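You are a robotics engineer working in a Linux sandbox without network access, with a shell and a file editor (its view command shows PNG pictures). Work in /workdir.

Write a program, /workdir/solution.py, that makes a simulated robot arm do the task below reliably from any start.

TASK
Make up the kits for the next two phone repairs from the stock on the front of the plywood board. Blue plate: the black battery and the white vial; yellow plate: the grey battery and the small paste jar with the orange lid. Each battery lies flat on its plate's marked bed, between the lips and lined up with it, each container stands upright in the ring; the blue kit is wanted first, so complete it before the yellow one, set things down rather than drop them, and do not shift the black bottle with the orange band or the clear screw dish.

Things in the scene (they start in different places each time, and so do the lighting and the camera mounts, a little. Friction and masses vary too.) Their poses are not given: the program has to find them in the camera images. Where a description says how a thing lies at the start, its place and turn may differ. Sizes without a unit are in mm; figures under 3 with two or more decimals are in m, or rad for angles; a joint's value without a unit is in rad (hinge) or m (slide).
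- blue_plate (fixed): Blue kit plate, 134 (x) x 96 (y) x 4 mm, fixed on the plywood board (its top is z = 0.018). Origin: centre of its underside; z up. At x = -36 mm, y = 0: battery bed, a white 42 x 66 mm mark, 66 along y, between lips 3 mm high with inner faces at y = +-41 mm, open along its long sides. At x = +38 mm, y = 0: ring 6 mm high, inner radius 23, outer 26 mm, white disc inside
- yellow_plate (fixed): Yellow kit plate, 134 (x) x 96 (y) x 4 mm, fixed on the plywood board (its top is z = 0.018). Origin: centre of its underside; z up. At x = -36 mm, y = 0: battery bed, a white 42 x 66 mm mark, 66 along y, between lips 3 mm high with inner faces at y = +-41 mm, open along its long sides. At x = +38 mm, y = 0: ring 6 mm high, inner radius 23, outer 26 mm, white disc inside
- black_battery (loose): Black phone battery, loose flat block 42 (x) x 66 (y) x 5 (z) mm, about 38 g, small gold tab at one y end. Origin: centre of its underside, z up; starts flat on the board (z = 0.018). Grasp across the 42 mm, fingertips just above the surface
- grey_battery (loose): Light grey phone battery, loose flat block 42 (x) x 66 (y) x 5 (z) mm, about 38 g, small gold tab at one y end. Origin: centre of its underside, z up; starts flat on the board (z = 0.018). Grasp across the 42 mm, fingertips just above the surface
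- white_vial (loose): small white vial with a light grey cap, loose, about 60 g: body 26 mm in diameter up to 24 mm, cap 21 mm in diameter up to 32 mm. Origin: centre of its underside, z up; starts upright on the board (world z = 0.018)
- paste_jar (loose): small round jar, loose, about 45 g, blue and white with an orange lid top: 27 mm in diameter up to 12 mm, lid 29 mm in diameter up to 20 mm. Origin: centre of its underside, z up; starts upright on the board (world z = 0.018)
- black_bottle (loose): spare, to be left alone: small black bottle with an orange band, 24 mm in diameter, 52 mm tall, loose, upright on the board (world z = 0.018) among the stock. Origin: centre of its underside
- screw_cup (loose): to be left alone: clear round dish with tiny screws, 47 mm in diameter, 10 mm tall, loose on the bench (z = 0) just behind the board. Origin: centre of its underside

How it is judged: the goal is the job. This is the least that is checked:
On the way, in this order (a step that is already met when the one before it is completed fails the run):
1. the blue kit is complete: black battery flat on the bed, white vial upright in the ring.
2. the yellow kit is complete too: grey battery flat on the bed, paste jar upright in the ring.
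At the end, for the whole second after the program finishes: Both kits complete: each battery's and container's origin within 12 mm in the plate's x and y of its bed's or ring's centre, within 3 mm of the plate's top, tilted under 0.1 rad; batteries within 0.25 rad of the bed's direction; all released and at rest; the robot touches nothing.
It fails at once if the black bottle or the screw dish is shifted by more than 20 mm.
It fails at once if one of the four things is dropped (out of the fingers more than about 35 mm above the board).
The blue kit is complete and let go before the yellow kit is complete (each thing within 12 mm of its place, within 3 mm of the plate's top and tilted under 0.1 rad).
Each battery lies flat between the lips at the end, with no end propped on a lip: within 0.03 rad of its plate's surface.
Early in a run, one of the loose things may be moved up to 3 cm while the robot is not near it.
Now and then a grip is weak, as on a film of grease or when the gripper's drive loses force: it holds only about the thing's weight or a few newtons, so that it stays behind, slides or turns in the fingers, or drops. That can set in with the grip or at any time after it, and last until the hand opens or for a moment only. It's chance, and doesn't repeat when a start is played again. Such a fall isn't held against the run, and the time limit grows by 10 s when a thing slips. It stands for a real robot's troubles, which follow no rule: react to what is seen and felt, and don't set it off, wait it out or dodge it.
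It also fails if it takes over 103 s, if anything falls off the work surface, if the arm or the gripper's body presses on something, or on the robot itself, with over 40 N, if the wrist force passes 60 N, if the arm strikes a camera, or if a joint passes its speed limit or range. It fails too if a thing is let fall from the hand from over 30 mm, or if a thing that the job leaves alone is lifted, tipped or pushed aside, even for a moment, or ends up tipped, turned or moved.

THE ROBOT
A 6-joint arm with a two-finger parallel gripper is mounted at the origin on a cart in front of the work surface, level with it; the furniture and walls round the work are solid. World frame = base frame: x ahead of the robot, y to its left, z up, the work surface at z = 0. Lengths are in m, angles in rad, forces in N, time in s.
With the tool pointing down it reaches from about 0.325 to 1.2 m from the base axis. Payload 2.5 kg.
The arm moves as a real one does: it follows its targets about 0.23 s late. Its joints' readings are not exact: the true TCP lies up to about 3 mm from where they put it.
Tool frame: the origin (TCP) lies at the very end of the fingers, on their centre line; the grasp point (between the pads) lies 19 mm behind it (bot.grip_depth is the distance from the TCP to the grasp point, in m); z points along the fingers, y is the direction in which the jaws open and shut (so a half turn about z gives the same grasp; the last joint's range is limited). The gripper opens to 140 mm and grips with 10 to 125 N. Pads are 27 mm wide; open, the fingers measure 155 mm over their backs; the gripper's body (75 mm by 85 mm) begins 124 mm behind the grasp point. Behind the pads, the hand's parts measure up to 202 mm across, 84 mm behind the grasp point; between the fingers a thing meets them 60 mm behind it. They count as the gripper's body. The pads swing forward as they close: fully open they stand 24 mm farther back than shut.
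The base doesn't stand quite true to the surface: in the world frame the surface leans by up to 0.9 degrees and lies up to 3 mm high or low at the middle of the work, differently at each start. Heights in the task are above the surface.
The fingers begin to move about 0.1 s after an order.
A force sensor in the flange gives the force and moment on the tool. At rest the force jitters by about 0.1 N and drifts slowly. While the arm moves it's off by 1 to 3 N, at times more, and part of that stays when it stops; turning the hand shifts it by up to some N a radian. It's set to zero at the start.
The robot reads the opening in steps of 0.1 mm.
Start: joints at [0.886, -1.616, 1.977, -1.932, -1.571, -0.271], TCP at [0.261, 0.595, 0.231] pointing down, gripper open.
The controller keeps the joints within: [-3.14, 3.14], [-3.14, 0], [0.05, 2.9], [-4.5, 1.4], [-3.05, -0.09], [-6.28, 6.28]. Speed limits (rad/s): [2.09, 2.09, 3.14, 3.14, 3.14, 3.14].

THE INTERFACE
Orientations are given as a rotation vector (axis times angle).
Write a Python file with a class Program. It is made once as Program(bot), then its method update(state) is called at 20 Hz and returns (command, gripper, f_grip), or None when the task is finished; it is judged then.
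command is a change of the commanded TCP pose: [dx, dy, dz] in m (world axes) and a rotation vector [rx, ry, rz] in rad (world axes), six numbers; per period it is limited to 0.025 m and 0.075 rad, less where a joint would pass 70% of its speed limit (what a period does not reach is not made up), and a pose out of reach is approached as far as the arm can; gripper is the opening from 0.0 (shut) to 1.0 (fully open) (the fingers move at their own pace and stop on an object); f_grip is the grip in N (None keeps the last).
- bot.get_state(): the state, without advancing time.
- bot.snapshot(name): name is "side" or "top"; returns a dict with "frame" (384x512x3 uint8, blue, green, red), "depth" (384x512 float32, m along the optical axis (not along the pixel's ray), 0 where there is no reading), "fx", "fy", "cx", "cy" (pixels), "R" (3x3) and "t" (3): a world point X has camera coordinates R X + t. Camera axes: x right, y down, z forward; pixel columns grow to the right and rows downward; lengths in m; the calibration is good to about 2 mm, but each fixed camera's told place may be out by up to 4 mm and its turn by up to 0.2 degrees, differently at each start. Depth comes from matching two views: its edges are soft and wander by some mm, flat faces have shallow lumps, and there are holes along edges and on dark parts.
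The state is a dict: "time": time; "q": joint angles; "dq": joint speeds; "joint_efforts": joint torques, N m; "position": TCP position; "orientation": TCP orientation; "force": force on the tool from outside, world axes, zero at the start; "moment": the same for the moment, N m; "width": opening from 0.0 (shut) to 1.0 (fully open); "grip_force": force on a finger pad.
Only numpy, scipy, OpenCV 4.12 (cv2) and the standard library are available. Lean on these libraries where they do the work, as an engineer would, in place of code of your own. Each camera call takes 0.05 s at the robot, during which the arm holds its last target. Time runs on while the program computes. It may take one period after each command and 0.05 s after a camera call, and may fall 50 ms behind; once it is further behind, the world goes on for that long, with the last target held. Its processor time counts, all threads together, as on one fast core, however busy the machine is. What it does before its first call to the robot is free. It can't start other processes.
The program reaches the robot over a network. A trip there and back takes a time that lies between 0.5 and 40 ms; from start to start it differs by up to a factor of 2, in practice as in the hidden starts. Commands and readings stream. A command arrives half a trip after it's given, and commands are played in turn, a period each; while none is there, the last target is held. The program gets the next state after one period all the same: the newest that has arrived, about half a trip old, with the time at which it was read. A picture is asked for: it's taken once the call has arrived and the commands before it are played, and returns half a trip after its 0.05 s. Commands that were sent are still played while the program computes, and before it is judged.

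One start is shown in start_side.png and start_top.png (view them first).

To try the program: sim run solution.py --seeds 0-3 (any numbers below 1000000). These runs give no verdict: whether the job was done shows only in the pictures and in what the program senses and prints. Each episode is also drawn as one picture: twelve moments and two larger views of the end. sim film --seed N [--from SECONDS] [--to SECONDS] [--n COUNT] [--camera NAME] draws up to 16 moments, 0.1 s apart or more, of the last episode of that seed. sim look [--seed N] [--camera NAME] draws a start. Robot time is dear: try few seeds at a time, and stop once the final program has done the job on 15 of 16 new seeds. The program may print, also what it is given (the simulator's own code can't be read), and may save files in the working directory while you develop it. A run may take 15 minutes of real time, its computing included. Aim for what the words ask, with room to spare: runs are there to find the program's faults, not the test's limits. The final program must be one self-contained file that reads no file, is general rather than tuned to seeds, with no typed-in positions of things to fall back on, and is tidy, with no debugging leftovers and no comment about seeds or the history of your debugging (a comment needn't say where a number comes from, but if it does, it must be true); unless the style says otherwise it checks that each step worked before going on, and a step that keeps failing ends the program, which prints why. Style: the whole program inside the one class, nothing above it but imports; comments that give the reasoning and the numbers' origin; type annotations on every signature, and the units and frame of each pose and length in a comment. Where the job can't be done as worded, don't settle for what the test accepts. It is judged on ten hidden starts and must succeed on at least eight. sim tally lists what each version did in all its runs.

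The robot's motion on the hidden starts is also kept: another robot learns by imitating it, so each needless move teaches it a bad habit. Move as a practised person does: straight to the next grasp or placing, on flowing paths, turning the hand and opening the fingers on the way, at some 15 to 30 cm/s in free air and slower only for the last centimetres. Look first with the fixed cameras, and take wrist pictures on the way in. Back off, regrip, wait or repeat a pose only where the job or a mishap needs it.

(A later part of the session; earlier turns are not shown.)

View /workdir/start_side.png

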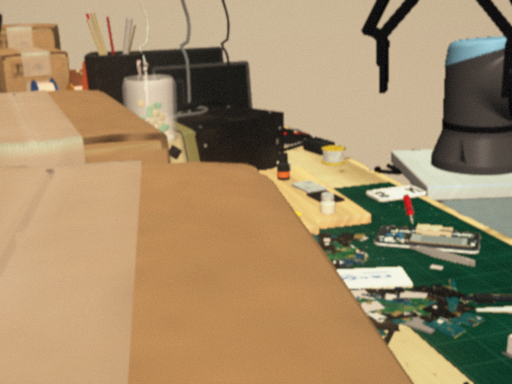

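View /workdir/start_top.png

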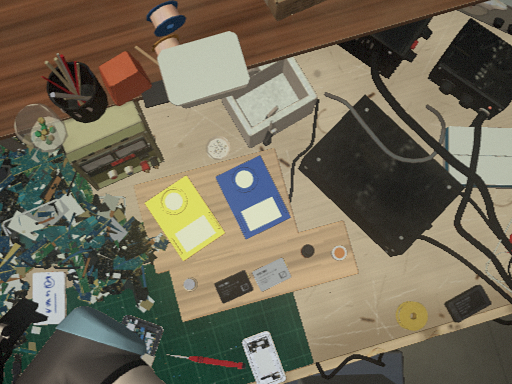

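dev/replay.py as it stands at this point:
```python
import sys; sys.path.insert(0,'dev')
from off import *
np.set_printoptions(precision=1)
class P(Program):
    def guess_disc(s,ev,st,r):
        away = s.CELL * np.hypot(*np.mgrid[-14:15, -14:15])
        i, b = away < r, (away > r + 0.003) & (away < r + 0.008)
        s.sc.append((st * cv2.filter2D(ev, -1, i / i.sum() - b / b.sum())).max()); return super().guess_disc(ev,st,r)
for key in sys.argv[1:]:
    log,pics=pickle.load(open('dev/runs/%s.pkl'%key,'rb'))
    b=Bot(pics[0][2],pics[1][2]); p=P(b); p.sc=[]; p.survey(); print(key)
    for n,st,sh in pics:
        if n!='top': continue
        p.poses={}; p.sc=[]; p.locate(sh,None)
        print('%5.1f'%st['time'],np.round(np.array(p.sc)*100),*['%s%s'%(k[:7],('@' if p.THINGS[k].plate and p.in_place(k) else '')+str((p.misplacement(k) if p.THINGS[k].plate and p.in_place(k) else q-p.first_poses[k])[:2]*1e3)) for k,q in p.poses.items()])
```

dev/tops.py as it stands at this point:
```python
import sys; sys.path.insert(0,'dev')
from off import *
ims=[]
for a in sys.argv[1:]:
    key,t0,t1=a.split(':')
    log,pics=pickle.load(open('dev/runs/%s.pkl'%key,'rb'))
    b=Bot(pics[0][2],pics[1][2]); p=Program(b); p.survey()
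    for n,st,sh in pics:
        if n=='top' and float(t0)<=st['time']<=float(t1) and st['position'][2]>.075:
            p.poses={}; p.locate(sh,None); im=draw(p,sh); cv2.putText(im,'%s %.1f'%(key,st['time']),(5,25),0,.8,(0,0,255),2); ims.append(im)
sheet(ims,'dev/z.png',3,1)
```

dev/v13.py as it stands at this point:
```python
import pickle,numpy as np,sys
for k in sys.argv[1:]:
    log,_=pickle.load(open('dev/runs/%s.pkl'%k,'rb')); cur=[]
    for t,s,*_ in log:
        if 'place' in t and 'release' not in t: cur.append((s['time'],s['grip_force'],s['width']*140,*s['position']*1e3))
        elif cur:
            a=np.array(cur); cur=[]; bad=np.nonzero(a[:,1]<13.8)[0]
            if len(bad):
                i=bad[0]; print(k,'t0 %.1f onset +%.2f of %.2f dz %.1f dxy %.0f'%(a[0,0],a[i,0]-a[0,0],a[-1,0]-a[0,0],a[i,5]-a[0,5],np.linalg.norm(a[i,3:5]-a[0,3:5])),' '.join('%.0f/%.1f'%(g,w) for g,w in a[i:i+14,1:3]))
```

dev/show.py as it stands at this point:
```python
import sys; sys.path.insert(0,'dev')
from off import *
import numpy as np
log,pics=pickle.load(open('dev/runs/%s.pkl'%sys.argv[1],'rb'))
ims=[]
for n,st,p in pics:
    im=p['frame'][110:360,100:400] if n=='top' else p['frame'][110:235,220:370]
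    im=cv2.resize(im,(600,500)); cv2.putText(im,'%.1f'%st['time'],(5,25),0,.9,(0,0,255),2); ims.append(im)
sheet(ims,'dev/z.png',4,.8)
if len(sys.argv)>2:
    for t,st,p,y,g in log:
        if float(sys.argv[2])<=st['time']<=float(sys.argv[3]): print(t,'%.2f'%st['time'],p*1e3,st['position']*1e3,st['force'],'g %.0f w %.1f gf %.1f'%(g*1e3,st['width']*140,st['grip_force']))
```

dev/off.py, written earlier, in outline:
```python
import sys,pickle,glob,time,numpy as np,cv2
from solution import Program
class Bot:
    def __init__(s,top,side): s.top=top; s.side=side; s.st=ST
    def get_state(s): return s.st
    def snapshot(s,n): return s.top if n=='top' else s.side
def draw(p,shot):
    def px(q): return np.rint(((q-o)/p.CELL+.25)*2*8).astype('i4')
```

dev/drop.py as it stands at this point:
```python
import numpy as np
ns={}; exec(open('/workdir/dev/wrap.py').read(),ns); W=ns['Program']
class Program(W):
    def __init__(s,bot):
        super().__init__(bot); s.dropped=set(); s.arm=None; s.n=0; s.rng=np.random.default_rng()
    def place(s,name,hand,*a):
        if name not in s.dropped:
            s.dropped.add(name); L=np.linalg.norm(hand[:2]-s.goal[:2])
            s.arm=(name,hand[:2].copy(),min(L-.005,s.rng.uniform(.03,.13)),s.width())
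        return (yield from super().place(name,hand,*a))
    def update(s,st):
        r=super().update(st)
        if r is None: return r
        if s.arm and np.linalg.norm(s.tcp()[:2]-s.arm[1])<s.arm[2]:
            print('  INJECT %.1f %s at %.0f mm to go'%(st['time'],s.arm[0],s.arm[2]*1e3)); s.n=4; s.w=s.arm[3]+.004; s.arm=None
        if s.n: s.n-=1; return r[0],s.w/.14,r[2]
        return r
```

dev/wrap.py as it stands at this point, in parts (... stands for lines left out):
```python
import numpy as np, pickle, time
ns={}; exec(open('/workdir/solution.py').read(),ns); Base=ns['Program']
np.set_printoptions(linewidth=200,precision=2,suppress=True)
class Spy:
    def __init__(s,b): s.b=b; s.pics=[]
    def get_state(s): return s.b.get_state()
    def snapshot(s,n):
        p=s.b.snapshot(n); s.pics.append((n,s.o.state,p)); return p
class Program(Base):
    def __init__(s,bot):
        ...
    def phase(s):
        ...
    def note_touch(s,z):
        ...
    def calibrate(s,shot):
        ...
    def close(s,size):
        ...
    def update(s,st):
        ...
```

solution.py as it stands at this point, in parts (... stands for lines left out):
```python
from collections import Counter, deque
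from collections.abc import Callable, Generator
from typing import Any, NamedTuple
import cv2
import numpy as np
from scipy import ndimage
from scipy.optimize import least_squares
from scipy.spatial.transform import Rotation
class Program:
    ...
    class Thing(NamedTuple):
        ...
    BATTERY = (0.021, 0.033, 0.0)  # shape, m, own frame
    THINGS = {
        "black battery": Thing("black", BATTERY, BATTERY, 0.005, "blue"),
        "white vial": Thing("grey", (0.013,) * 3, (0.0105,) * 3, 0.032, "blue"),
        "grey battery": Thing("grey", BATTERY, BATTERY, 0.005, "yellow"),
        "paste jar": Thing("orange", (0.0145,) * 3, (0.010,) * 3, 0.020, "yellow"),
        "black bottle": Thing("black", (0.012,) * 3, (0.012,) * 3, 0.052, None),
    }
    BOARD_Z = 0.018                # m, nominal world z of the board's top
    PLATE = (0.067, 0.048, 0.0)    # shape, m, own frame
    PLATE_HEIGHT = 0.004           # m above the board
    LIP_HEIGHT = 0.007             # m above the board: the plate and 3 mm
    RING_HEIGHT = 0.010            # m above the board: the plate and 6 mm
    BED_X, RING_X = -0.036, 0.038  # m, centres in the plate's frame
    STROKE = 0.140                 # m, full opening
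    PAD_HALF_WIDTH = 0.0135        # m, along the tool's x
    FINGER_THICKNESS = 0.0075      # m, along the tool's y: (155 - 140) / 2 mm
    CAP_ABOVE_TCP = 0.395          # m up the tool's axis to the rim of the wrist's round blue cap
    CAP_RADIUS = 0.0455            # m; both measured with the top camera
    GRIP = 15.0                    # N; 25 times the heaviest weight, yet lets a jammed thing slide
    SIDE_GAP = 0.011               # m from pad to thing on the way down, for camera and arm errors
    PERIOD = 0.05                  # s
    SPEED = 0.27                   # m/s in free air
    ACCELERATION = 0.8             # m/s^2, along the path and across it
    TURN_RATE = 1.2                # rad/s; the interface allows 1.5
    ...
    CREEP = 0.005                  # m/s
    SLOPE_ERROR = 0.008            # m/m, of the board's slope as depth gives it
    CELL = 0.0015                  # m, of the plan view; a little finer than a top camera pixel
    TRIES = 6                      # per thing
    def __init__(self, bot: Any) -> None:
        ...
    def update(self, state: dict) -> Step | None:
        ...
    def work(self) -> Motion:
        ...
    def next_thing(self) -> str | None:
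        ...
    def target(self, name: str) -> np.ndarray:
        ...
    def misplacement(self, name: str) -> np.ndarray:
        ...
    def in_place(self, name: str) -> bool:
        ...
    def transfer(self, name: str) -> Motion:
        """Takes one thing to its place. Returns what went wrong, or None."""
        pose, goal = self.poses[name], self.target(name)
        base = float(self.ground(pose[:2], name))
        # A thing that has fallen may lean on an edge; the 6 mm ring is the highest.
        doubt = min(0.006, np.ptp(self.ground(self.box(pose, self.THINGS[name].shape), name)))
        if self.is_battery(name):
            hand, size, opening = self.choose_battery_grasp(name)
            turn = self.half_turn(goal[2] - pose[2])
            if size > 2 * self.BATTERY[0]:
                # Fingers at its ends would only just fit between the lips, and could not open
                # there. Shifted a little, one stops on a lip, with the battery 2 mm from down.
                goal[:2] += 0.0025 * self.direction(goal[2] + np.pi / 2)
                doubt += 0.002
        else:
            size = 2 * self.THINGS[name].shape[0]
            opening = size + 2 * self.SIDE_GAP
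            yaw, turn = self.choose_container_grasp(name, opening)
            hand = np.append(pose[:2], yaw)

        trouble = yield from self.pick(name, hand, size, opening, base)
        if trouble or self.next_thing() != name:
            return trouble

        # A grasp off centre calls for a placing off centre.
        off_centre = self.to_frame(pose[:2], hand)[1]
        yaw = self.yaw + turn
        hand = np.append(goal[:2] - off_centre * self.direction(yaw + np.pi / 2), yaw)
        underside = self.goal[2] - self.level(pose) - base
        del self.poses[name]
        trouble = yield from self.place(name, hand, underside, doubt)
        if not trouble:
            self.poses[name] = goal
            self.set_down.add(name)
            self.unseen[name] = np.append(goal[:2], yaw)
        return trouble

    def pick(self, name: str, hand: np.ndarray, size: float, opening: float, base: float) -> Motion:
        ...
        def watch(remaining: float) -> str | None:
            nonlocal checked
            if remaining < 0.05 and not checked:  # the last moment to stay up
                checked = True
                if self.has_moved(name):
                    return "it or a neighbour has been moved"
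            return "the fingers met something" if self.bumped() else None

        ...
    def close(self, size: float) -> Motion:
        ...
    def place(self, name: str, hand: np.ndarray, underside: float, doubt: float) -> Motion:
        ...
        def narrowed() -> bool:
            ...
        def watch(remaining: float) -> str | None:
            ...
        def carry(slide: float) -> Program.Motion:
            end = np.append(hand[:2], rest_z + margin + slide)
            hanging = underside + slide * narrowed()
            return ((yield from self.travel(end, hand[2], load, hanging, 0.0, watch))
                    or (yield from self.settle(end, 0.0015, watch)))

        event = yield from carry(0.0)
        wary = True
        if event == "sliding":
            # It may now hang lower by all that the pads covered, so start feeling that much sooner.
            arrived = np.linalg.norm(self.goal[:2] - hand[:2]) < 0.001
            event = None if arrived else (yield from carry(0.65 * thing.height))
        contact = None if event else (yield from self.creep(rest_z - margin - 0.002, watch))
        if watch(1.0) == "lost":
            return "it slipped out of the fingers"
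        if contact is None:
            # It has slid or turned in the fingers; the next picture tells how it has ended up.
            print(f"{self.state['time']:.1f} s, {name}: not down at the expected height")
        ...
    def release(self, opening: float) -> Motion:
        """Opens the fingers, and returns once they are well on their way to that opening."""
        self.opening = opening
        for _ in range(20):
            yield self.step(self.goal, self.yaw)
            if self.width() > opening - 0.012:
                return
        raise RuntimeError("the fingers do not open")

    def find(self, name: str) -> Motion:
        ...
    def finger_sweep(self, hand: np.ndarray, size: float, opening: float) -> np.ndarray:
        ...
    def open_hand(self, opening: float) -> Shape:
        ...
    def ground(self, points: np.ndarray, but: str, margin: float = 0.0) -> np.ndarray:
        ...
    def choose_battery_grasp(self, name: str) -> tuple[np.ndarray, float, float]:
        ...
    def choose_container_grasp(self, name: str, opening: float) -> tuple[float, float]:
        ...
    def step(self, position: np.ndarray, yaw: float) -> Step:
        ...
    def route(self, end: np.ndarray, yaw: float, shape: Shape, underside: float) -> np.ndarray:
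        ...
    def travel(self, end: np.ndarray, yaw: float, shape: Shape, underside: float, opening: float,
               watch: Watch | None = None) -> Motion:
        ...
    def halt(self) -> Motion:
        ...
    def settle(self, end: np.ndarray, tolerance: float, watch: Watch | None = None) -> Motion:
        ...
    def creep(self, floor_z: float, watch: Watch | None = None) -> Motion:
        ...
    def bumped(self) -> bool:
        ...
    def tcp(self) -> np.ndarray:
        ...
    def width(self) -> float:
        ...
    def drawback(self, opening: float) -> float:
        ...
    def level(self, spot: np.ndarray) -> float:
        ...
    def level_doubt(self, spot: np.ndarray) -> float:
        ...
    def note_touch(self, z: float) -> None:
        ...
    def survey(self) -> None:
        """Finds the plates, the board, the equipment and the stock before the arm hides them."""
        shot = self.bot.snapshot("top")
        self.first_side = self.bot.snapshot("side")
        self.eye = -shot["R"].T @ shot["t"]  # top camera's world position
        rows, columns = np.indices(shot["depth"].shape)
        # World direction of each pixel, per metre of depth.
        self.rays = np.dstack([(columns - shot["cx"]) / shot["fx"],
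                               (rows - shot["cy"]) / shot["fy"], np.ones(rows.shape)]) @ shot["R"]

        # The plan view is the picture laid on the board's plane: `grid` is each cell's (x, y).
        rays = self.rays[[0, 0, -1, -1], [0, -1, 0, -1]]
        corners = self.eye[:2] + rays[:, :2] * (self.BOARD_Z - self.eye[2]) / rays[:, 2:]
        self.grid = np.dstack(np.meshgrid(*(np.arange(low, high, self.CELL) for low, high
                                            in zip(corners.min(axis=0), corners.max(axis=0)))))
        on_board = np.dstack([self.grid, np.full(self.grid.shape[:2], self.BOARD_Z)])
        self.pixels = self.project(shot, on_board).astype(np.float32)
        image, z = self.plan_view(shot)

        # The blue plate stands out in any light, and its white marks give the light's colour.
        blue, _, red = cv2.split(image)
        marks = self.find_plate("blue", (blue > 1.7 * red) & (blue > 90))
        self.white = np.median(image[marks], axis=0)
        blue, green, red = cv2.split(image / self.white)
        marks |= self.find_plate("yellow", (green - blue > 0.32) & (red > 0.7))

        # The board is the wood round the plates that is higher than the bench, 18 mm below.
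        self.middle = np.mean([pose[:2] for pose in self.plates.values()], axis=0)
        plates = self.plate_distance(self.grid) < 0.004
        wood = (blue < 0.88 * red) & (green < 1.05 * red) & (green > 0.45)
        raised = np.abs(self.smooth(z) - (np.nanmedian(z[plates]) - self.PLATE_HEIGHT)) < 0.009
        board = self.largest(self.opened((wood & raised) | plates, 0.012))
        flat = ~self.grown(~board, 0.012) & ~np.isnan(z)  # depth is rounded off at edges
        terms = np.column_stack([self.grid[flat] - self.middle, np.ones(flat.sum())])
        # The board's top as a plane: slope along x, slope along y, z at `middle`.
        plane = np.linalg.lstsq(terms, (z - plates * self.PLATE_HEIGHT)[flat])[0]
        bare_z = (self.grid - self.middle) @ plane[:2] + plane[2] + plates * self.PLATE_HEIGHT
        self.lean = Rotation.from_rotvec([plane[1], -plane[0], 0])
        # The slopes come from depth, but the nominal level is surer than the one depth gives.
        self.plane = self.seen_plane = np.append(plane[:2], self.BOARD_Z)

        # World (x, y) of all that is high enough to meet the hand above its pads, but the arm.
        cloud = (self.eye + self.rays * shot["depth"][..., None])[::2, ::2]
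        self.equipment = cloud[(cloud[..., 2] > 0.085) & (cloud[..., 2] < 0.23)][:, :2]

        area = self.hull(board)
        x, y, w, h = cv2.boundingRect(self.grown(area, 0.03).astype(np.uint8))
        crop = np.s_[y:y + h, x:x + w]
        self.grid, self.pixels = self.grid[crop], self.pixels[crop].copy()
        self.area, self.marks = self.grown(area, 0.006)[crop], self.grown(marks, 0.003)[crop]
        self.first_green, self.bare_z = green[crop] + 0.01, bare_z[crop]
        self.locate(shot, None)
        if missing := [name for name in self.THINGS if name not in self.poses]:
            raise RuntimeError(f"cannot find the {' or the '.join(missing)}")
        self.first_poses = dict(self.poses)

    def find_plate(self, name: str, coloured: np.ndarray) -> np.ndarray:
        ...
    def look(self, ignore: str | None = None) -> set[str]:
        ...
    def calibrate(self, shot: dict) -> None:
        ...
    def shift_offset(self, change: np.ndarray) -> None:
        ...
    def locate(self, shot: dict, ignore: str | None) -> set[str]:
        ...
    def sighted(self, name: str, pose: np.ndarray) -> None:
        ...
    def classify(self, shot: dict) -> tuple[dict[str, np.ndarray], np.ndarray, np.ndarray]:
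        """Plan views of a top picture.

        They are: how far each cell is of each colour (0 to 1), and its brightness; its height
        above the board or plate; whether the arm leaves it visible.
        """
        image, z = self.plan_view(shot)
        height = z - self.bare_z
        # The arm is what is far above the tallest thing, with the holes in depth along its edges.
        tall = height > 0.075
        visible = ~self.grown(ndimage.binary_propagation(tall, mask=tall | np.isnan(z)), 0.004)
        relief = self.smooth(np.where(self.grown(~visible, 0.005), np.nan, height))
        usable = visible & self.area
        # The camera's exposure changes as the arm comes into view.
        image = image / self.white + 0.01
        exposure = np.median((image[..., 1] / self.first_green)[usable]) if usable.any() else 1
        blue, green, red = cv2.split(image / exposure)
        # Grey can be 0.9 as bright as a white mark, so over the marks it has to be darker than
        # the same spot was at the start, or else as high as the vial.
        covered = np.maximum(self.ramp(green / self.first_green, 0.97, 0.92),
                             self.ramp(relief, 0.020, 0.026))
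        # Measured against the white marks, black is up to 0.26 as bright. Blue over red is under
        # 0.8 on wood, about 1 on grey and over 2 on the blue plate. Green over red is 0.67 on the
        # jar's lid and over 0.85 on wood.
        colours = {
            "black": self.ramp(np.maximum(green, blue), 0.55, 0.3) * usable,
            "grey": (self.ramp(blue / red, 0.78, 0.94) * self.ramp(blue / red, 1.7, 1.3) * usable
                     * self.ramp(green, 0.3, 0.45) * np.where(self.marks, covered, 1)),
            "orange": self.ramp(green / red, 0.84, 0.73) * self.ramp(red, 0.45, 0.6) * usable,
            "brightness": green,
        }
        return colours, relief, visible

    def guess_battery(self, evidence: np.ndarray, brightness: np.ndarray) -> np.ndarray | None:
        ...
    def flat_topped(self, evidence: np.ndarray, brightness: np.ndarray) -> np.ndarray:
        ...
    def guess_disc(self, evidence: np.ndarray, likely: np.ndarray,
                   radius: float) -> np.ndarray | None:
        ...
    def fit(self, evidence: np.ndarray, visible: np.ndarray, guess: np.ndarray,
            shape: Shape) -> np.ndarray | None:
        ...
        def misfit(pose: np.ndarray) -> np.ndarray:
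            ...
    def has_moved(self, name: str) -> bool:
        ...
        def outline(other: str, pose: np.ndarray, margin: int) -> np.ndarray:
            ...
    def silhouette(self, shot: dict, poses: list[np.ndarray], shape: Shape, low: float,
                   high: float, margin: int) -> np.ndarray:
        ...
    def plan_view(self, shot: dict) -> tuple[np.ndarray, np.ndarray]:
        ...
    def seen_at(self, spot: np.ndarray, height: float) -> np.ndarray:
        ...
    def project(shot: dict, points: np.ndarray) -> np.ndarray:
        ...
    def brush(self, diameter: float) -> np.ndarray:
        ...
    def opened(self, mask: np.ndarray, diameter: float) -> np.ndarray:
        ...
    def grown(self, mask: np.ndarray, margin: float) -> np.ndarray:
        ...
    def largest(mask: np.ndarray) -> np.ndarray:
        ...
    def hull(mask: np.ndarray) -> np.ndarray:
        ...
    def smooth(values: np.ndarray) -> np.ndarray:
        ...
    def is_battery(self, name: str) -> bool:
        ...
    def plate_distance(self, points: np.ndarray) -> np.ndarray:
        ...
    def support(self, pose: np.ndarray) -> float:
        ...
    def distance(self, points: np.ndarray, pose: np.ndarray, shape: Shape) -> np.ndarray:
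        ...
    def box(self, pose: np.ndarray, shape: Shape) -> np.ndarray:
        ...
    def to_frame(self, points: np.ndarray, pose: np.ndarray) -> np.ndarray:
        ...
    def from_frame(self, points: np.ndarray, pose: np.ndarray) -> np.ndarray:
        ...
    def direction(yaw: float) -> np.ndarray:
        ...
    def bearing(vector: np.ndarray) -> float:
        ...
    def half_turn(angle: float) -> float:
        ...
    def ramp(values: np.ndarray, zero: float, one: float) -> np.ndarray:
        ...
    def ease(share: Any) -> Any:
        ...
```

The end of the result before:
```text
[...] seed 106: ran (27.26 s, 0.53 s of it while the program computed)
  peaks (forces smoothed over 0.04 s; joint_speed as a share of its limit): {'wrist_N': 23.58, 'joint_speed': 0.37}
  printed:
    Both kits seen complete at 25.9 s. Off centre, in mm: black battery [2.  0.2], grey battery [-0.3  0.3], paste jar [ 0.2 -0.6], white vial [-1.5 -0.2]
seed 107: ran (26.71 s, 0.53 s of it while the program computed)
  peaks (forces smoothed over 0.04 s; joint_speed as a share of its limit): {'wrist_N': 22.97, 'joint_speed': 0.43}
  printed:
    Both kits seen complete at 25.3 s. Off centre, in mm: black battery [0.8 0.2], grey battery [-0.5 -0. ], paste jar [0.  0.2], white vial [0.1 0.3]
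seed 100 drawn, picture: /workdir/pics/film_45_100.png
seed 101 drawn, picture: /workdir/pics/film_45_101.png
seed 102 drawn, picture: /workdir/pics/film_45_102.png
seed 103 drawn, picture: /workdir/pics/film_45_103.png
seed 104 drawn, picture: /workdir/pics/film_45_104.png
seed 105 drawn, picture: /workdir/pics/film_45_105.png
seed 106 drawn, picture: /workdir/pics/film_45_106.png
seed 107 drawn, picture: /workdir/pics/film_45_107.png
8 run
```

```bash
cd /workdir; sim film --seed 101 --from 15.8 --to 25 --n 16 --camera side; sim film --seed 101 --from 17.5 --to 25 --n 4 --camera top
```

View /workdir/pics/film_45_101.png

```text
picture: /workdir/pics/part_0_101.png
picture: /workdir/pics/part_1_101.png
```

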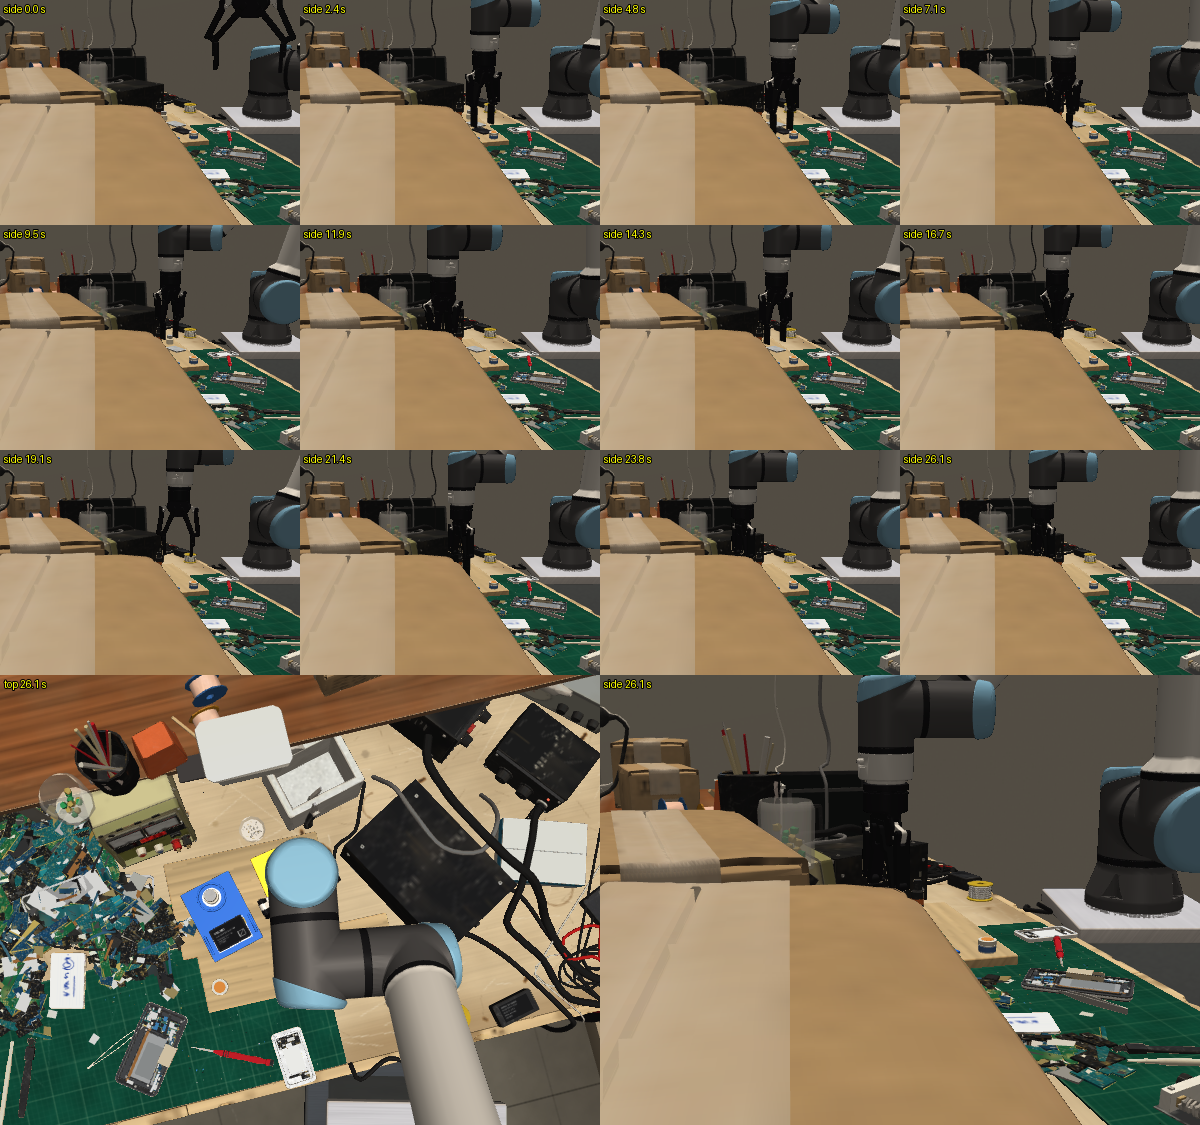

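```bash
cd /workdir; python3 - <<'E'
s=open('solution.py').read()
def rep(a,b,n=1):
    global s
    assert s.count(a)==n,(a,s.count(a)); s=s.replace(a,b)
rep('''                # Fingers at its ends would only just fit between the lips, and could not open
                # there. Shifted a little, one stops on a lip, with the battery 2 mm from down.
                goal[:2] += 0.0025 * self.direction(goal[2] + np.pi / 2)
                doubt += 0.002
''','''                doubt += 0.002  # a finger at its end may stop on a lip, 2 mm before it is down
''')
rep('''        for _ in range(20):
            yield self.step(self.goal, self.yaw)
            if self.width() > opening - 0.012:
''','''        for period in range(25):
            # Fingers that have not opened after 0.3 s are caught inside the lips, having let go
            # of a battery's ends: ease them up and out, at 10 mm/s.
            yield self.step(self.goal + [0, 0, 0.0005 * (period > 6)], self.yaw)
            if self.width() > opening - 0.012:
''')
open('solution.py','w').write(s)
E
cat > dev/ends.py <<'E'
import numpy as np
src=open('/workdir/dev/wrap.py').read().replace("exec(open('/workdir/solution.py').read(),ns)","exec(open('/workdir/solution.py').read().replace('((0, 2 * self.BATTERY[0]), (np.pi / 2, 2 * self.BATTERY[1]))','((np.pi / 2, 2 * self.BATTERY[1]),(0, 2 * self.BATTERY[0]))'),ns)")
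ns={}; exec(src,ns); W=ns['Program']
class Program(W):
    def release(s,o):
        t=s.state['time']; z=s.tcp()[2]-s.level(s.goal)-.004-0+s.drawback(s.width())
        yield from super().release(o); print('  release %.2f s, tips %.1f above plate'%(s.state['time']-t,z*1e3))
E
sim run dev/ends.py --seeds 101,33,35 | grep -v -e drawn -e 'touch err'
```

```text
seed 101: ran (31.17 s, 0.74 s of it while the program computed)
  peaks (forces smoothed over 0.04 s; joint_speed as a share of its limit): {'wrist_N': 31.09, 'joint_speed': 0.47}
  printed:
      calib True [ 1.89 -0.21  0.  ]
      t 5.6 closed w 62.9 gf 15.1 Fz 0.7
      release 0.70 s, tips 1.0 above plate
    8.7 s, white vial: the fingers met something
      t 12.4 closed w 24.7 gf 14.4 Fz 6.0
      release 0.15 s, tips 11.1 above plate
      t 18.6 closed w 63.0 gf 15.1 Fz 0.6
      release 0.70 s, tips 0.3 above plate
    21.9 s, paste jar: the fingers met something
      t 25.6 closed w 27.1 gf 15.3 Fz 5.3
      release 0.15 s, tips 10.9 above plate
    Both kits seen complete at 29.8 s. Off centre, in mm: black battery [-0.1 -1. ], grey battery [-0.1  0.4], paste jar [0.7 0.1], white vial [0.6 1.1]
      key 204097 plane [12.49 -6.86 18.  ] [20.34 -2.23 17.84]
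seed 33: ran (33.34 s, 0.71 s of it while the program computed)
  peaks (forces smoothed over 0.04 s; joint_speed as a share of its limit): {'wrist_N': 32.38, 'joint_speed': 0.4}
  printed:
    2.1 s, black battery: it or a neighbour has been moved
      calib True [ 3.43 -0.3   0.  ]
      t 7.9 closed w 41.0 gf 14.8 Fz -1.5
      release 0.15 s, tips 0.9 above plate
      t 13.4 closed w 24.7 gf 14.4 Fz 5.0
      release 0.15 s, tips 11.1 above plate
      t 20.5 closed w 63.0 gf 15.2 Fz -0.3
      release 0.80 s, tips -0.1 above plate
    24.1 s, paste jar: the fingers met something
      t 27.8 closed w 27.1 gf 15.3 Fz 5.0
      release 0.15 s, tips 10.8 above plate
    Both kits seen complete at 31.9 s. Off centre, in mm: black battery [2.5 0.8], grey battery [-0.1 -0.2], paste jar [ 0.2 -0.9], white vial [-1.6 -1.5]
      key 240341 plane [-9.03 -4.74 18.  ] [-6.38 -1.69 18.45]
seed 35: ran (31.42 s, 0.73 s of it while the program computed)
  peaks (forces smoothed over 0.04 s; joint_speed as a share of its limit): {'wrist_N': 29.05, 'joint_speed': 0.38}
  printed:
      calib True [ 2.91 -1.45  0.  ]
      t 4.9 closed w 62.9 gf 15.2 Fz 0.5
      release 0.70 s, tips 0.2 above plate
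    8.3 s, white vial: the fingers met something
      t 12.2 closed w 24.7 gf 14.5 Fz 6.2
      release 0.15 s, tips 10.8 above plate
      t 18.7 closed w 63.0 gf 15.2 Fz 0.8
      release 0.70 s, tips 0.4 above plate
    22.0 s, paste jar: the fingers met something
      t 25.9 closed w 27.1 gf 15.3 Fz 4.8
      release 0.15 s, tips 10.9 above plate
    Both kits seen complete at 30.0 s. Off centre, in mm: black battery [ 0.4 -1. ], grey battery [0.2 0.1], paste jar [1.8 0.6], white vial [ 1.3 -0.6]
      key 217909 plane [ 4.44 11.66 18.  ] [ 2.38  9.68 20.92]
3 run
```

```bash
cd /workdir; python3 - <<'E'
s=open('solution.py').read()
a='''            return "the fingers met something" if self.bumped() else None
'''
assert a in s
s=s.replace(a,'''            return "the fingers met something" if checked and self.bumped() else None
''')
open('solution.py','w').write(s)
E
sim run dev/ends.py --seeds 35 | grep -v -e drawn -e 'touch err'; sim run solution.py --seeds 200-207 | grep -v drawn
```

```text
seed 35: ran (28.48 s, 0.55 s of it while the program computed)
  peaks (forces smoothed over 0.04 s; joint_speed as a share of its limit): {'wrist_N': 28.77, 'joint_speed': 0.52}
  printed:
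      calib True [ 2.92 -1.4   0.  ]
      t 4.9 closed w 62.9 gf 15.2 Fz 0.4
      release 0.70 s, tips 0.2 above plate
      t 10.8 closed w 24.7 gf 14.5 Fz 4.9
      release 0.15 s, tips 10.8 above plate
      t 17.3 closed w 63.0 gf 15.2 Fz -0.3
      release 0.70 s, tips 0.6 above plate
      t 23.0 closed w 27.1 gf 15.3 Fz 3.9
      release 0.15 s, tips 10.9 above plate
    Both kits seen complete at 27.1 s. Off centre, in mm: black battery [ 0.4 -1. ], grey battery [0.1 0.1], paste jar [1.8 0.7], white vial [ 1.6 -0.4]
      key 217909 plane [ 4.44 11.66 18.  ] [ 2.69  8.83 20.91]
1 run
seed 200: ran (24.92 s, 0.54 s of it while the program computed)
  peaks (forces smoothed over 0.04 s; joint_speed as a share of its limit): {'wrist_N': 16.19, 'joint_speed': 0.43}
  printed:
    Both kits seen complete at 23.6 s. Off centre, in mm: black battery [1.9 0.7], grey battery [-0.5 -0.1], paste jar [0.9 1. ], white vial [0.7 0.1]
seed 201: ran (28.96 s, 0.62 s of it while the program computed)
  peaks (forces smoothed over 0.04 s; joint_speed as a share of its limit): {'wrist_N': 10.92, 'joint_speed': 0.41}
  printed:
    9.7 s, white vial: it or a neighbour has been moved
    Both kits seen complete at 27.6 s. Off centre, in mm: black battery [1.2 0.1], grey battery [-0.2  0.2], paste jar [ 0.2 -0.2], white vial [-0.2 -0.9]
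seed 202: ran (27.45 s, 0.62 s of it while the program computed)
  peaks (forces smoothed over 0.04 s; joint_speed as a share of its limit): {'wrist_N': 22.61, 'joint_speed': 0.42}
  printed:
    8.7 s, white vial: it or a neighbour has been moved
    Both kits seen complete at 26.1 s. Off centre, in mm: black battery [2.6 0.5], grey battery [-0.4  0.1], paste jar [0.3 0.8], white vial [-2.1  0.3]
seed 203: ran (31.52 s, 0.78 s of it while the program computed)
  peaks (forces smoothed over 0.04 s; joint_speed as a share of its limit): {'wrist_N': 23.38, 'joint_speed': 0.37}
  printed:
    2.1 s, black battery: it or a neighbour has been moved
    23.3 s, paste jar: it slipped out of the fingers
    Both kits seen complete at 30.1 s. Off centre, in mm: black battery [3.5 0.1], grey battery [-0.6  0.1], paste jar [0.2 0.5], white vial [0.3 0.5]
seed 204: ran (25.84 s, 0.5 s of it while the program computed)
  peaks (forces smoothed over 0.04 s; joint_speed as a share of its limit): {'wrist_N': 14.83, 'joint_speed': 0.43}
  printed:
    Both kits seen complete at 24.5 s. Off centre, in mm: black battery [2.  0.4], grey battery [-0.1 -0.2], paste jar [0.3 0.2], white vial [-1.6  1.2]
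seed 205: ran (24.17 s, 0.5 s of it while the program computed)
  peaks (forces smoothed over 0.04 s; joint_speed as a share of its limit): {'wrist_N': 13.45, 'joint_speed': 0.49}
  printed:
    Both kits seen complete at 22.8 s. Off centre, in mm: black battery [2.6 1.1], grey battery [-0.4 -0.1], paste jar [0.2 0.3], white vial [-0.5 -1.1]
seed 206: ran (6.93 s, 0.42 s of it while the program computed)
  peaks (forces smoothed over 0.04 s; joint_speed as a share of its limit): {'wrist_N': 2.3, 'joint_speed': 0.38}
  printed:
    2.0 s, black battery: it or a neighbour has been moved
    3.1 s, black battery: not where it was
    Stopped at 5.5 s: the black battery is not to be seen on the board; it may have fallen over
seed 207: ran (26.78 s, 0.56 s of it while the program computed)
  peaks (forces smoothed over 0.04 s; joint_speed as a share of its limit): {'wrist_N': 14.9, 'joint_speed': 0.44}
  printed:
    7.9 s, white vial: it or a neighbour has been moved
    Both kits seen complete at 25.4 s. Off centre, in mm: black battery [ 1.4 -0.4], grey battery [-0.2 -0.1], paste jar [0.2 1. ], white vial [ 0.6 -0.3]
8 run
```

```bash
cd /workdir; sim run dev/wrap.py --seeds 206,201,202,207 | grep -v -e drawn -e 'touch err' -e closed -e peaks > dev/t.txt; cat dev/t.txt; K=$(grep key dev/t.txt | awk '{print $2}'); python3 dev/replay.py $K | cut -c1-150 | awk '$1<13 || NF==1'; set -- $K; python3 dev/tops.py $1:0:4 $2:0:4
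```

View /workdir/dev/z.png

```text
seed 206: ran (6.93 s, 0.42 s of it while the program computed)
  printed:
    2.0 s, black battery: it or a neighbour has been moved
    3.1 s, black battery: not where it was
    Stopped at 5.5 s: the black battery is not to be seen on the board; it may have fallen over
      key 207529 plane [ 7.62 -4.72 18.  ] [ 7.62 -4.72 18.  ]
seed 201: ran (28.48 s, 0.64 s of it while the program computed)
  printed:
      calib True [ 1.67 -3.41  0.  ]
    10.7 s, white vial: it or a neighbour has been moved
    Both kits seen complete at 27.1 s. Off centre, in mm: black battery [1.4 0.1], grey battery [-0.3  0.2], paste jar [ 0.2 -0.2], white vial [-0.5 -1.3]
      key 199954 plane [-4.87 16.03 18.  ] [ 3.38  7.99 17.46]
seed 202: ran (27.43 s, 0.6 s of it while the program computed)
  printed:
      calib True [-0.42  0.5   0.  ]
    8.6 s, white vial: it or a neighbour has been moved
    Both kits seen complete at 26.0 s. Off centre, in mm: black battery [2.5 0.5], grey battery [-0.3  0.1], paste jar [0.3 0.8], white vial [-2.1  0.3]
      key 202091 plane [-2.06  5.89 18.  ] [ 0.42  7.   17.96]
seed 207: ran (36.83 s, 0.6 s of it while the program computed)
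  printed:
      calib True [6.72 1.12 0.  ]
    7.9 s, white vial: it or a neighbour has been moved
    18.6 s, white vial: not down at the expected height
    Both kits seen complete at 35.4 s. Off centre, in mm: black battery [ 1.4 -0.4], grey battery [-0.2 -0.1], paste jar [0.2 1.1], white vial [ 0.3 -0.1]
      key 237068 plane [-16.16   0.93  18.  ] [-13.7   -1.25  21.24]
4 run
207529
  0.0 [99. 91. 98.] black b[0. 0.] grey ba[0. 0.] white v[0. 0.] paste j[0. 0.] black b[0. 0.]
  3.0 [99. 91. 98.] grey ba[ 0. -0.] white v[0. 0.] paste j[-0.  0.] black b[ 0. -0.]
  3.9 [98. 91. 98.] grey ba[0. 0.] white v[ 0. -0.] paste j[-0.  0.] black b[ 0. -0.]
  5.5 [99. 90. 98.] grey ba[0. 0.] white v[0. 0.] paste j[0. 0.] black b[ 0. -0.]
199954
  0.0 [98. 91. 99.] black b[0. 0.] grey ba[0. 0.] white v[0. 0.] paste j[0. 0.] black b[0. 0.]
  2.8 [99.  0. 99.] white v[ 0. -0.] black b[-0. -0.]
 11.7 [99. 91. 99.] black b@[1.4 0.1] grey ba[ 0. -0.] white v[-19.7   8.2] paste j[-0. -0.] black b[-0.  0.]
202091
  0.0 [ 96.  85. 100.] black b[0. 0.] grey ba[0. 0.] white v[0. 0.] paste j[0. 0.] black b[0. 0.]
  2.8 [96.  0. 99.] white v[-0. -0.] black b[-0.  0.]
  9.7 [ 96.  85. 100.] black b@[2.5 0.5] grey ba[ 0. -0.] white v[-0. -0.] paste j[-25.6  13.1] black b[-0.  0.]
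 11.1 [ -0.  85. 100.] black b@[2.5 0.5] grey ba[ 0. -0.] paste j[-25.6  13.1] black b[-0.  0.]
237068
  0.0 [99. 92. 99.] black b[0. 0.] grey ba[0. 0.] white v[0. 0.] paste j[0. 0.] black b[0. 0.]
  2.5 [98. 92. 10.] white v[-0. -0.] paste j[ 0. -0.]
  9.0 [ 99.  92. 100.] black b@[ 1.4 -0.4] grey ba[-0.  -0.1] white v[13.6  6.9] paste j[-0. -0.] black b[0. 0.]
 10.4 [ 0. 92. 99.] black b@[ 1.4 -0.4] grey ba[ 0. -0.] paste j[ 0. -0.] black b[0. 0.]
```

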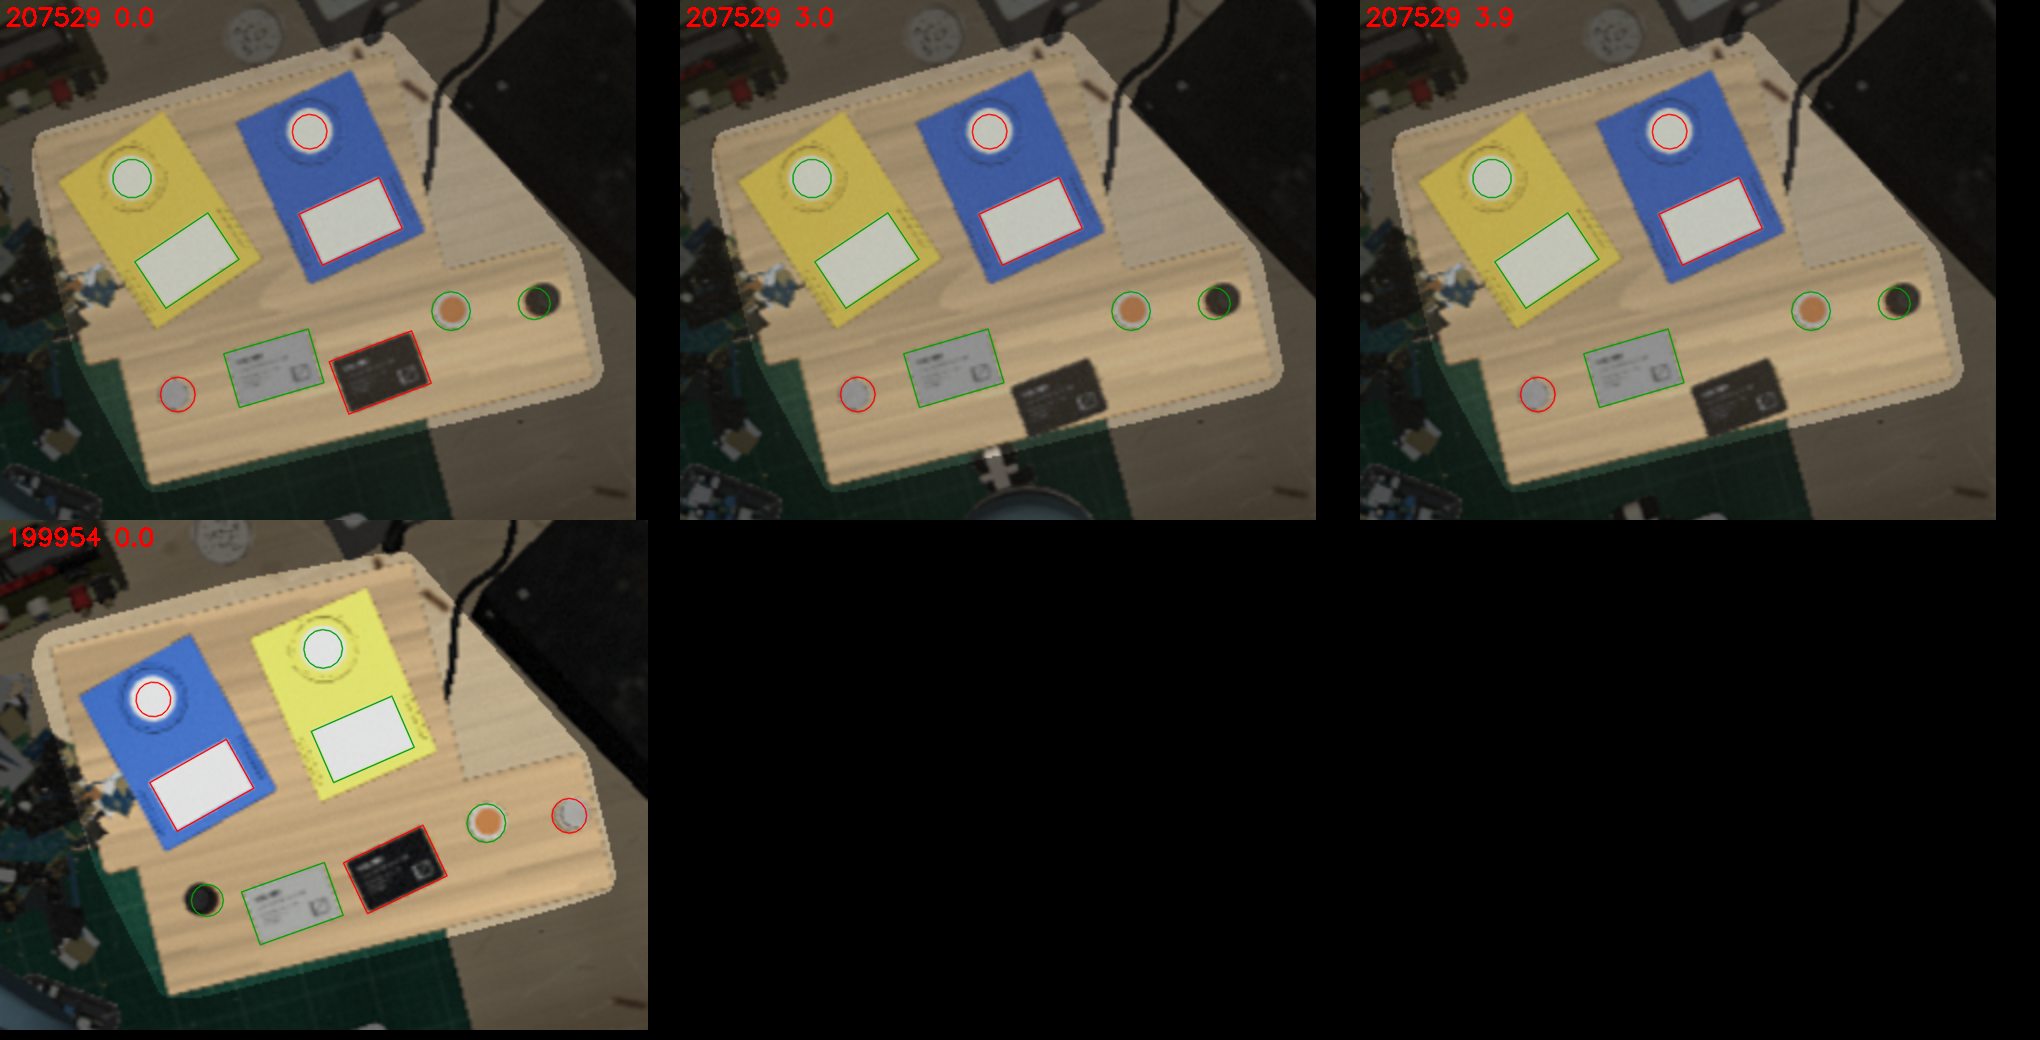

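```bash
cd /workdir; python3 dev/v13.py 237068; python3 dev/show.py 237068 11 19 | cut -c1-125 | awk 'NR%7==0' ; cat > dev/v14.py <<'E'
import sys; sys.path.insert(0,'dev')
from off import *
np.set_printoptions(precision=2)
for f in sorted(glob.glob('dev/runs/*.pkl')):
    d=pickle.load(open(f,'rb')); p=Program(Bot(d[1][0][2],d[1][1][2])); p.survey()
    im=p.plan_view(d[1][0][2])[0]/p.white; g=im[...,1]-im[...,2]
    mat=np.linalg.norm(p.grid-[.318,.24],axis=2)<.007; bat=p.distance(p.grid,p.poses['black battery'],p.BATTERY)<-.003
    print(np.percentile(g[mat],[5,50]),np.percentile(g[bat],[50,98]),end=' | ')
E
python3 dev/v14.py
```

```text
237068 t0 11.0 onset +0.65 of 7.55 dz 26.1 dxy 34 12/24.9 11/24.9 11/25.0 11/25.0 11/25.0 11/25.0 11/25.0 11/25.0 11/25.0 11/25.0 11/25.0 11/25.0 11/25.0 11/25.0
237068 t0 22.0 onset +0.20 of 3.20 dz 1.6 dxy 0 13/41.1 7/41.5 7/41.5 7/41.5 7/41.5 7/41.5 7/41.5 7/41.5 7/41.5 7/41.5 7/41.5 7/41.5 7/41.5 7/41.5
237068 t0 27.7 onset +0.25 of 6.10 dz 3.2 dxy 0 9/27.6 8/27.7 8/27.7 8/27.7 8/27.7 8/27.7 8/27.7 8/27.7 8/27.7 8/27.7 8/27.7 8/27.7 8/27.7 8/27.7
transfer/place/carry/travel 11.34 [461.3  89.2  58.5] [454.4  77.6  39. ] [-1.   1.9 -1.6] g 0 w 24.7 gf 14.6
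transfer/place/carry/travel/halt 11.69 [497.5 151.7  63. ] [472.3 106.7  59.4] [-1.3  1.  -1.7] g 0 w 24.9 gf 12.2
transfer/place/carry/travel 12.04 [520.1 190.7  62.7] [498.6 152.9  62.8] [-1.3  1.8 -2.1] g 0 w 25.0 gf 11.2
transfer/place/carry/travel 12.39 [549.5 241.4  61.3] [529.5 205.2  62.9] [-0.1  2.4 -0.9] g 0 w 25.0 gf 11.2
transfer/place/carry/settle 12.74 [556.  252.6  57.8] [550.8 243.1  60.6] [-0.5  2.  -0.9] g 0 w 25.0 gf 11.2
transfer/place/creep 13.09 [556.  252.6  57.3] [555.5 251.9  58. ] [-0.5  1.5 -2. ] g 0 w 25.0 gf 11.2
transfer/place/creep 13.44 [556.  252.6  55.6] [555.9 252.5  56.9] [-0.7  1.5 -1.9] g 0 w 25.0 gf 11.2
transfer/place/creep 13.79 [556.  252.6  53.8] [555.9 252.6  55.1] [-0.6  1.7 -1.5] g 0 w 25.0 gf 11.2
transfer/place/creep 14.14 [556.  252.6  52.1] [555.9 252.6  53.4] [-0.5  2.3 -1.8] g 0 w 25.0 gf 11.2
transfer/place/creep 14.49 [556.  252.6  50.3] [555.9 252.6  51.6] [-0.8  2.3 -1.2] g 0 w 25.0 gf 11.2
transfer/place/creep 14.84 [556.  252.6  48.6] [555.9 252.6  49.9] [-0.9  2.2 -0.8] g 0 w 25.0 gf 11.2
transfer/place/creep 15.19 [556.  252.6  46.8] [555.9 252.6  48.2] [-1.2  1.9 -0.9] g 0 w 25.0 gf 11.2
transfer/place/creep 15.54 [556.  252.6  45.1] [555.9 252.6  46.4] [-0.5  1.6 -1. ] g 0 w 25.0 gf 11.2
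transfer/place/creep 15.89 [556.  252.6  43.3] [555.9 252.6  44.6] [-0.8  1.5 -0.9] g 0 w 25.0 gf 11.2
transfer/place/creep 16.24 [556.  252.6  41.6] [555.9 252.6  42.9] [-0.3  1.3 -1.5] g 0 w 25.0 gf 11.2
transfer/place/creep 16.59 [556.  252.6  39.8] [555.9 252.6  41.1] [-0.8  1.3 -1.4] g 0 w 25.0 gf 11.2
transfer/place/creep 16.94 [556.  252.6  38.1] [555.9 252.6  39.4] [-0.4  1.6 -1.4] g 0 w 25.0 gf 11.2
transfer/place/creep 17.29 [556.  252.6  36.3] [555.9 252.6  37.6] [-0.5  2.  -1.3] g 0 w 25.0 gf 11.2
transfer/place/creep 17.64 [556.  252.6  34.6] [556.  252.6  36. ] [-1.4  1.5  0.7] g 0 w 25.0 gf 11.2
transfer/place/creep 17.99 [556.  252.6  32.8] [556.  252.6  34.2] [-1.5  1.9  1.2] g 0 w 25.0 gf 11.2
transfer/place/creep 18.34 [556.  252.6  31.1] [556.  252.6  32.5] [-1.3  1.5  0.5] g 0 w 25.1 gf 11.2
transfer/place/release 18.69 [556.  252.6  29.8] [556.1 252.6  30.8] [-0.9  2.7  1.2] g 43 w 25.2 gf 11.5
[0.17 0.18] [0.   0.02] | [0.16 0.17] [0.   0.02] | [0.16 0.18] [0.01 0.03] | [0.11 0.12] [-0.01  0.  ] | [0.16 0.17] [0.   0.02] | [0.08 0.1 ] [-0.02 -0.01] | [0.13 0.16] [-0.02  0.01] | [0.15 0.17] [0.   0.02] | [0.09 0.1 ] [-0.02 -0.  ] | [0.15 0.17] [0.   0.02] | [0.11 0.12] [-0.01 -0.  ] | [0.15 0.17] [-0.    0.02] | [0.16 0.18] [0.01 0.03] | [0.09 0.1 ] [-0.02 -0.01] | [0.15 0.17] [0.   0.02] | [0.15 0.16] [-0.    0.01] | [0.15 0.17] [0.   0.02] | [0.15 0.16] [-0.    0.01] | [0.11 0.17] [0.   0.02] | [0.12 0.13] [-0.01  0.  ] | [0.12 0.14] [0.   0.02] | [0.15 0.17] [0.   0.02] | [0.15 0.17] [0.   0.02] |
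```

```bash
cd /workdir; K=$(ls dev/runs | sed 's/.pkl//'); python3 dev/replay.py $K > dev/before.txt; python3 - <<'E'
s=open('solution.py').read()
def rep(a,b,n=1):
    global s
    assert s.count(a)==n,(a,s.count(a)); s=s.replace(a,b)
rep('''        # Measured against the white marks, black is up to 0.26 as bright. Blue over red is under
        # 0.8 on wood, about 1 on grey and over 2 on the blue plate. Green over red is 0.67 on the
        # jar's lid and over 0.85 on wood.
''','''        # Measured against the white marks, black is up to 0.26 as bright; the dark mat beside the
        # board has at least 0.08 more green than red. Blue over red is under 0.8 on wood, about 1
        # on grey and over 2 on the blue plate. Green over red is 0.67 on the jar's lid and over
        # 0.85 on wood.
''')
rep('''            "black": self.ramp(np.maximum(green, blue), 0.55, 0.3) * usable,
''','''            "black": (self.ramp(np.maximum(green, blue), 0.55, 0.3)
                      * self.ramp(green - red, 0.08, 0.04) * usable),
''')
rep('''        self.area, self.marks = self.grown(area, 0.006)[crop], self.grown(marks, 0.003)[crop]
''','''        self.area = self.grown(area, 0.012)[crop]  # a thing may overhang the board's edge
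        self.marks = self.grown(marks, 0.003)[crop]
''')
rep("{name}: not down at the expected height","{name}: set down without a firm touch")
open('solution.py','w').write(s)
E
python3 dev/replay.py $K > dev/after.txt; python3 - <<'E'
import re
a,b=[open('/workdir/dev/%s.txt'%n).read().splitlines() for n in('before','after')]
f=lambda l:re.findall(r'[a-z]+ [a-z]+@?',l)
nums=lambda l:[float(x) for x in re.findall(r'-?\d+\.\d*',l.split(']',1)[-1])]
for x,y in zip(a,b):
    if f(x)!=f(y) or max([abs(p-q) for p,q in zip(nums(x),nums(y))],default=0)>.5: print(x[:170]);print(y[:170]);print()
E
awk 'length>100' solution.py; sim run solution.py --seeds 206 | grep -v drawn
```

```text
  3.0 [99. 91. 98.] grey ba[ 0. -0.] white v[0. 0.] paste j[-0.  0.] black b[ 0. -0.]
  3.0 [99. 91. 98.] black b[-19.7   0.8] grey ba[ 0. -0.] white v[0. 0.] paste j[-0.  0.] black b[ 0. -0.]

  3.9 [98. 91. 98.] grey ba[0. 0.] white v[ 0. -0.] paste j[-0.  0.] black b[ 0. -0.]
  3.9 [98. 91. 98.] black b[-19.7   0.8] grey ba[0. 0.] white v[ 0. -0.] paste j[-0.  0.] black b[ 0. -0.]

  5.5 [99. 90. 98.] grey ba[0. 0.] white v[0. 0.] paste j[0. 0.] black b[ 0. -0.]
  5.5 [99. 90. 98.] black b[-19.7   0.8] grey ba[0. 0.] white v[0. 0.] paste j[0. 0.] black b[ 0. -0.]

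seed 206: ran (27.42 s, 0.58 s of it while the program computed)
  peaks (forces smoothed over 0.04 s; joint_speed as a share of its limit): {'wrist_N': 14.39, 'joint_speed': 0.37}
  printed:
    2.0 s, black battery: it or a neighbour has been moved
    Both kits seen complete at 26.0 s. Off centre, in mm: black battery [1.8 0.5], grey battery [-0.7  0. ], paste jar [-0.5 -0.1], white vial [-0.4  1.6]
1 run
```

```bash
cd /workdir; sim run solution.py --seeds 300-307 | grep -v drawn
```

```text
seed 300: ran (1.41 s)
  peaks (forces smoothed over 0.04 s; joint_speed as a share of its limit): {'wrist_N': 0.04, 'joint_speed': 0.0}
  printed:
    Stopped at 0.0 s: cannot find the blue plate
seed 301: ran (26.7 s, 0.53 s of it while the program computed)
  peaks (forces smoothed over 0.04 s; joint_speed as a share of its limit): {'wrist_N': 18.44, 'joint_speed': 0.36}
  printed:
    13.7 s, white vial: set down without a firm touch
    Both kits seen complete at 25.3 s. Off centre, in mm: black battery [0.1 0.1], grey battery [0.4 0.3], paste jar [0.2 0.5], white vial [-0.  -0.3]
seed 302: ran (27.27 s, 0.63 s of it while the program computed)
  peaks (forces smoothed over 0.04 s; joint_speed as a share of its limit): {'wrist_N': 23.7, 'joint_speed': 0.46}
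  printed:
    19.2 s, paste jar: it slipped out of the fingers
    Both kits seen complete at 25.9 s. Off centre, in mm: black battery [3.4 1.2], grey battery [-1.1  0.2], paste jar [-0.1  0.2], white vial [-1.3  1.4]
seed 303: ran (27.78 s, 0.61 s of it while the program computed)
  peaks (forces smoothed over 0.04 s; joint_speed as a share of its limit): {'wrist_N': 24.52, 'joint_speed': 0.38}
  printed:
    2.1 s, black battery: it or a neighbour has been moved
    Both kits seen complete at 26.4 s. Off centre, in mm: black battery [ 2.5 -0.3], grey battery [-0.3  0.1], paste jar [-0.1 -0.4], white vial [-0.1 -1.1]
seed 304: ran (25.47 s, 0.5 s of it while the program computed)
  peaks (forces smoothed over 0.04 s; joint_speed as a share of its limit): {'wrist_N': 17.07, 'joint_speed': 0.44}
  printed:
    Both kits seen complete at 24.1 s. Off centre, in mm: black battery [2.5 0.2], grey battery [-0.3 -0. ], paste jar [0.3 1. ], white vial [-3.1  0.9]
seed 305: ran (24.57 s, 0.5 s of it while the program computed)
  peaks (forces smoothed over 0.04 s; joint_speed as a share of its limit): {'wrist_N': 14.34, 'joint_speed': 0.48}
  printed:
    Both kits seen complete at 23.2 s. Off centre, in mm: black battery [2.5 0.5], grey battery [-0.1  0.2], paste jar [ 0.1 -0.1], white vial [-1.1 -0.1]
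seed 306: ran (24.64 s, 0.52 s of it while the program computed)
  peaks (forces smoothed over 0.04 s; joint_speed as a share of its limit): {'wrist_N': 14.81, 'joint_speed': 0.4}
  printed:
    Both kits seen complete at 23.3 s. Off centre, in mm: black battery [ 2.2 -0. ], grey battery [ 0.1 -0.1], paste jar [0.2 0. ], white vial [-0.2  0.4]
seed 307: ran (25.27 s, 0.49 s of it while the program computed)
  peaks (forces smoothed over 0.04 s; joint_speed as a share of its limit): {'wrist_N': 18.45, 'joint_speed': 0.4}
  printed:
    Both kits seen complete at 23.9 s. Off centre, in mm: black battery [ 3.4 -0.3], grey battery [ 2.5 -0.1], paste jar [-2.4 -0. ], white vial [1.8 0.6]
8 run
```

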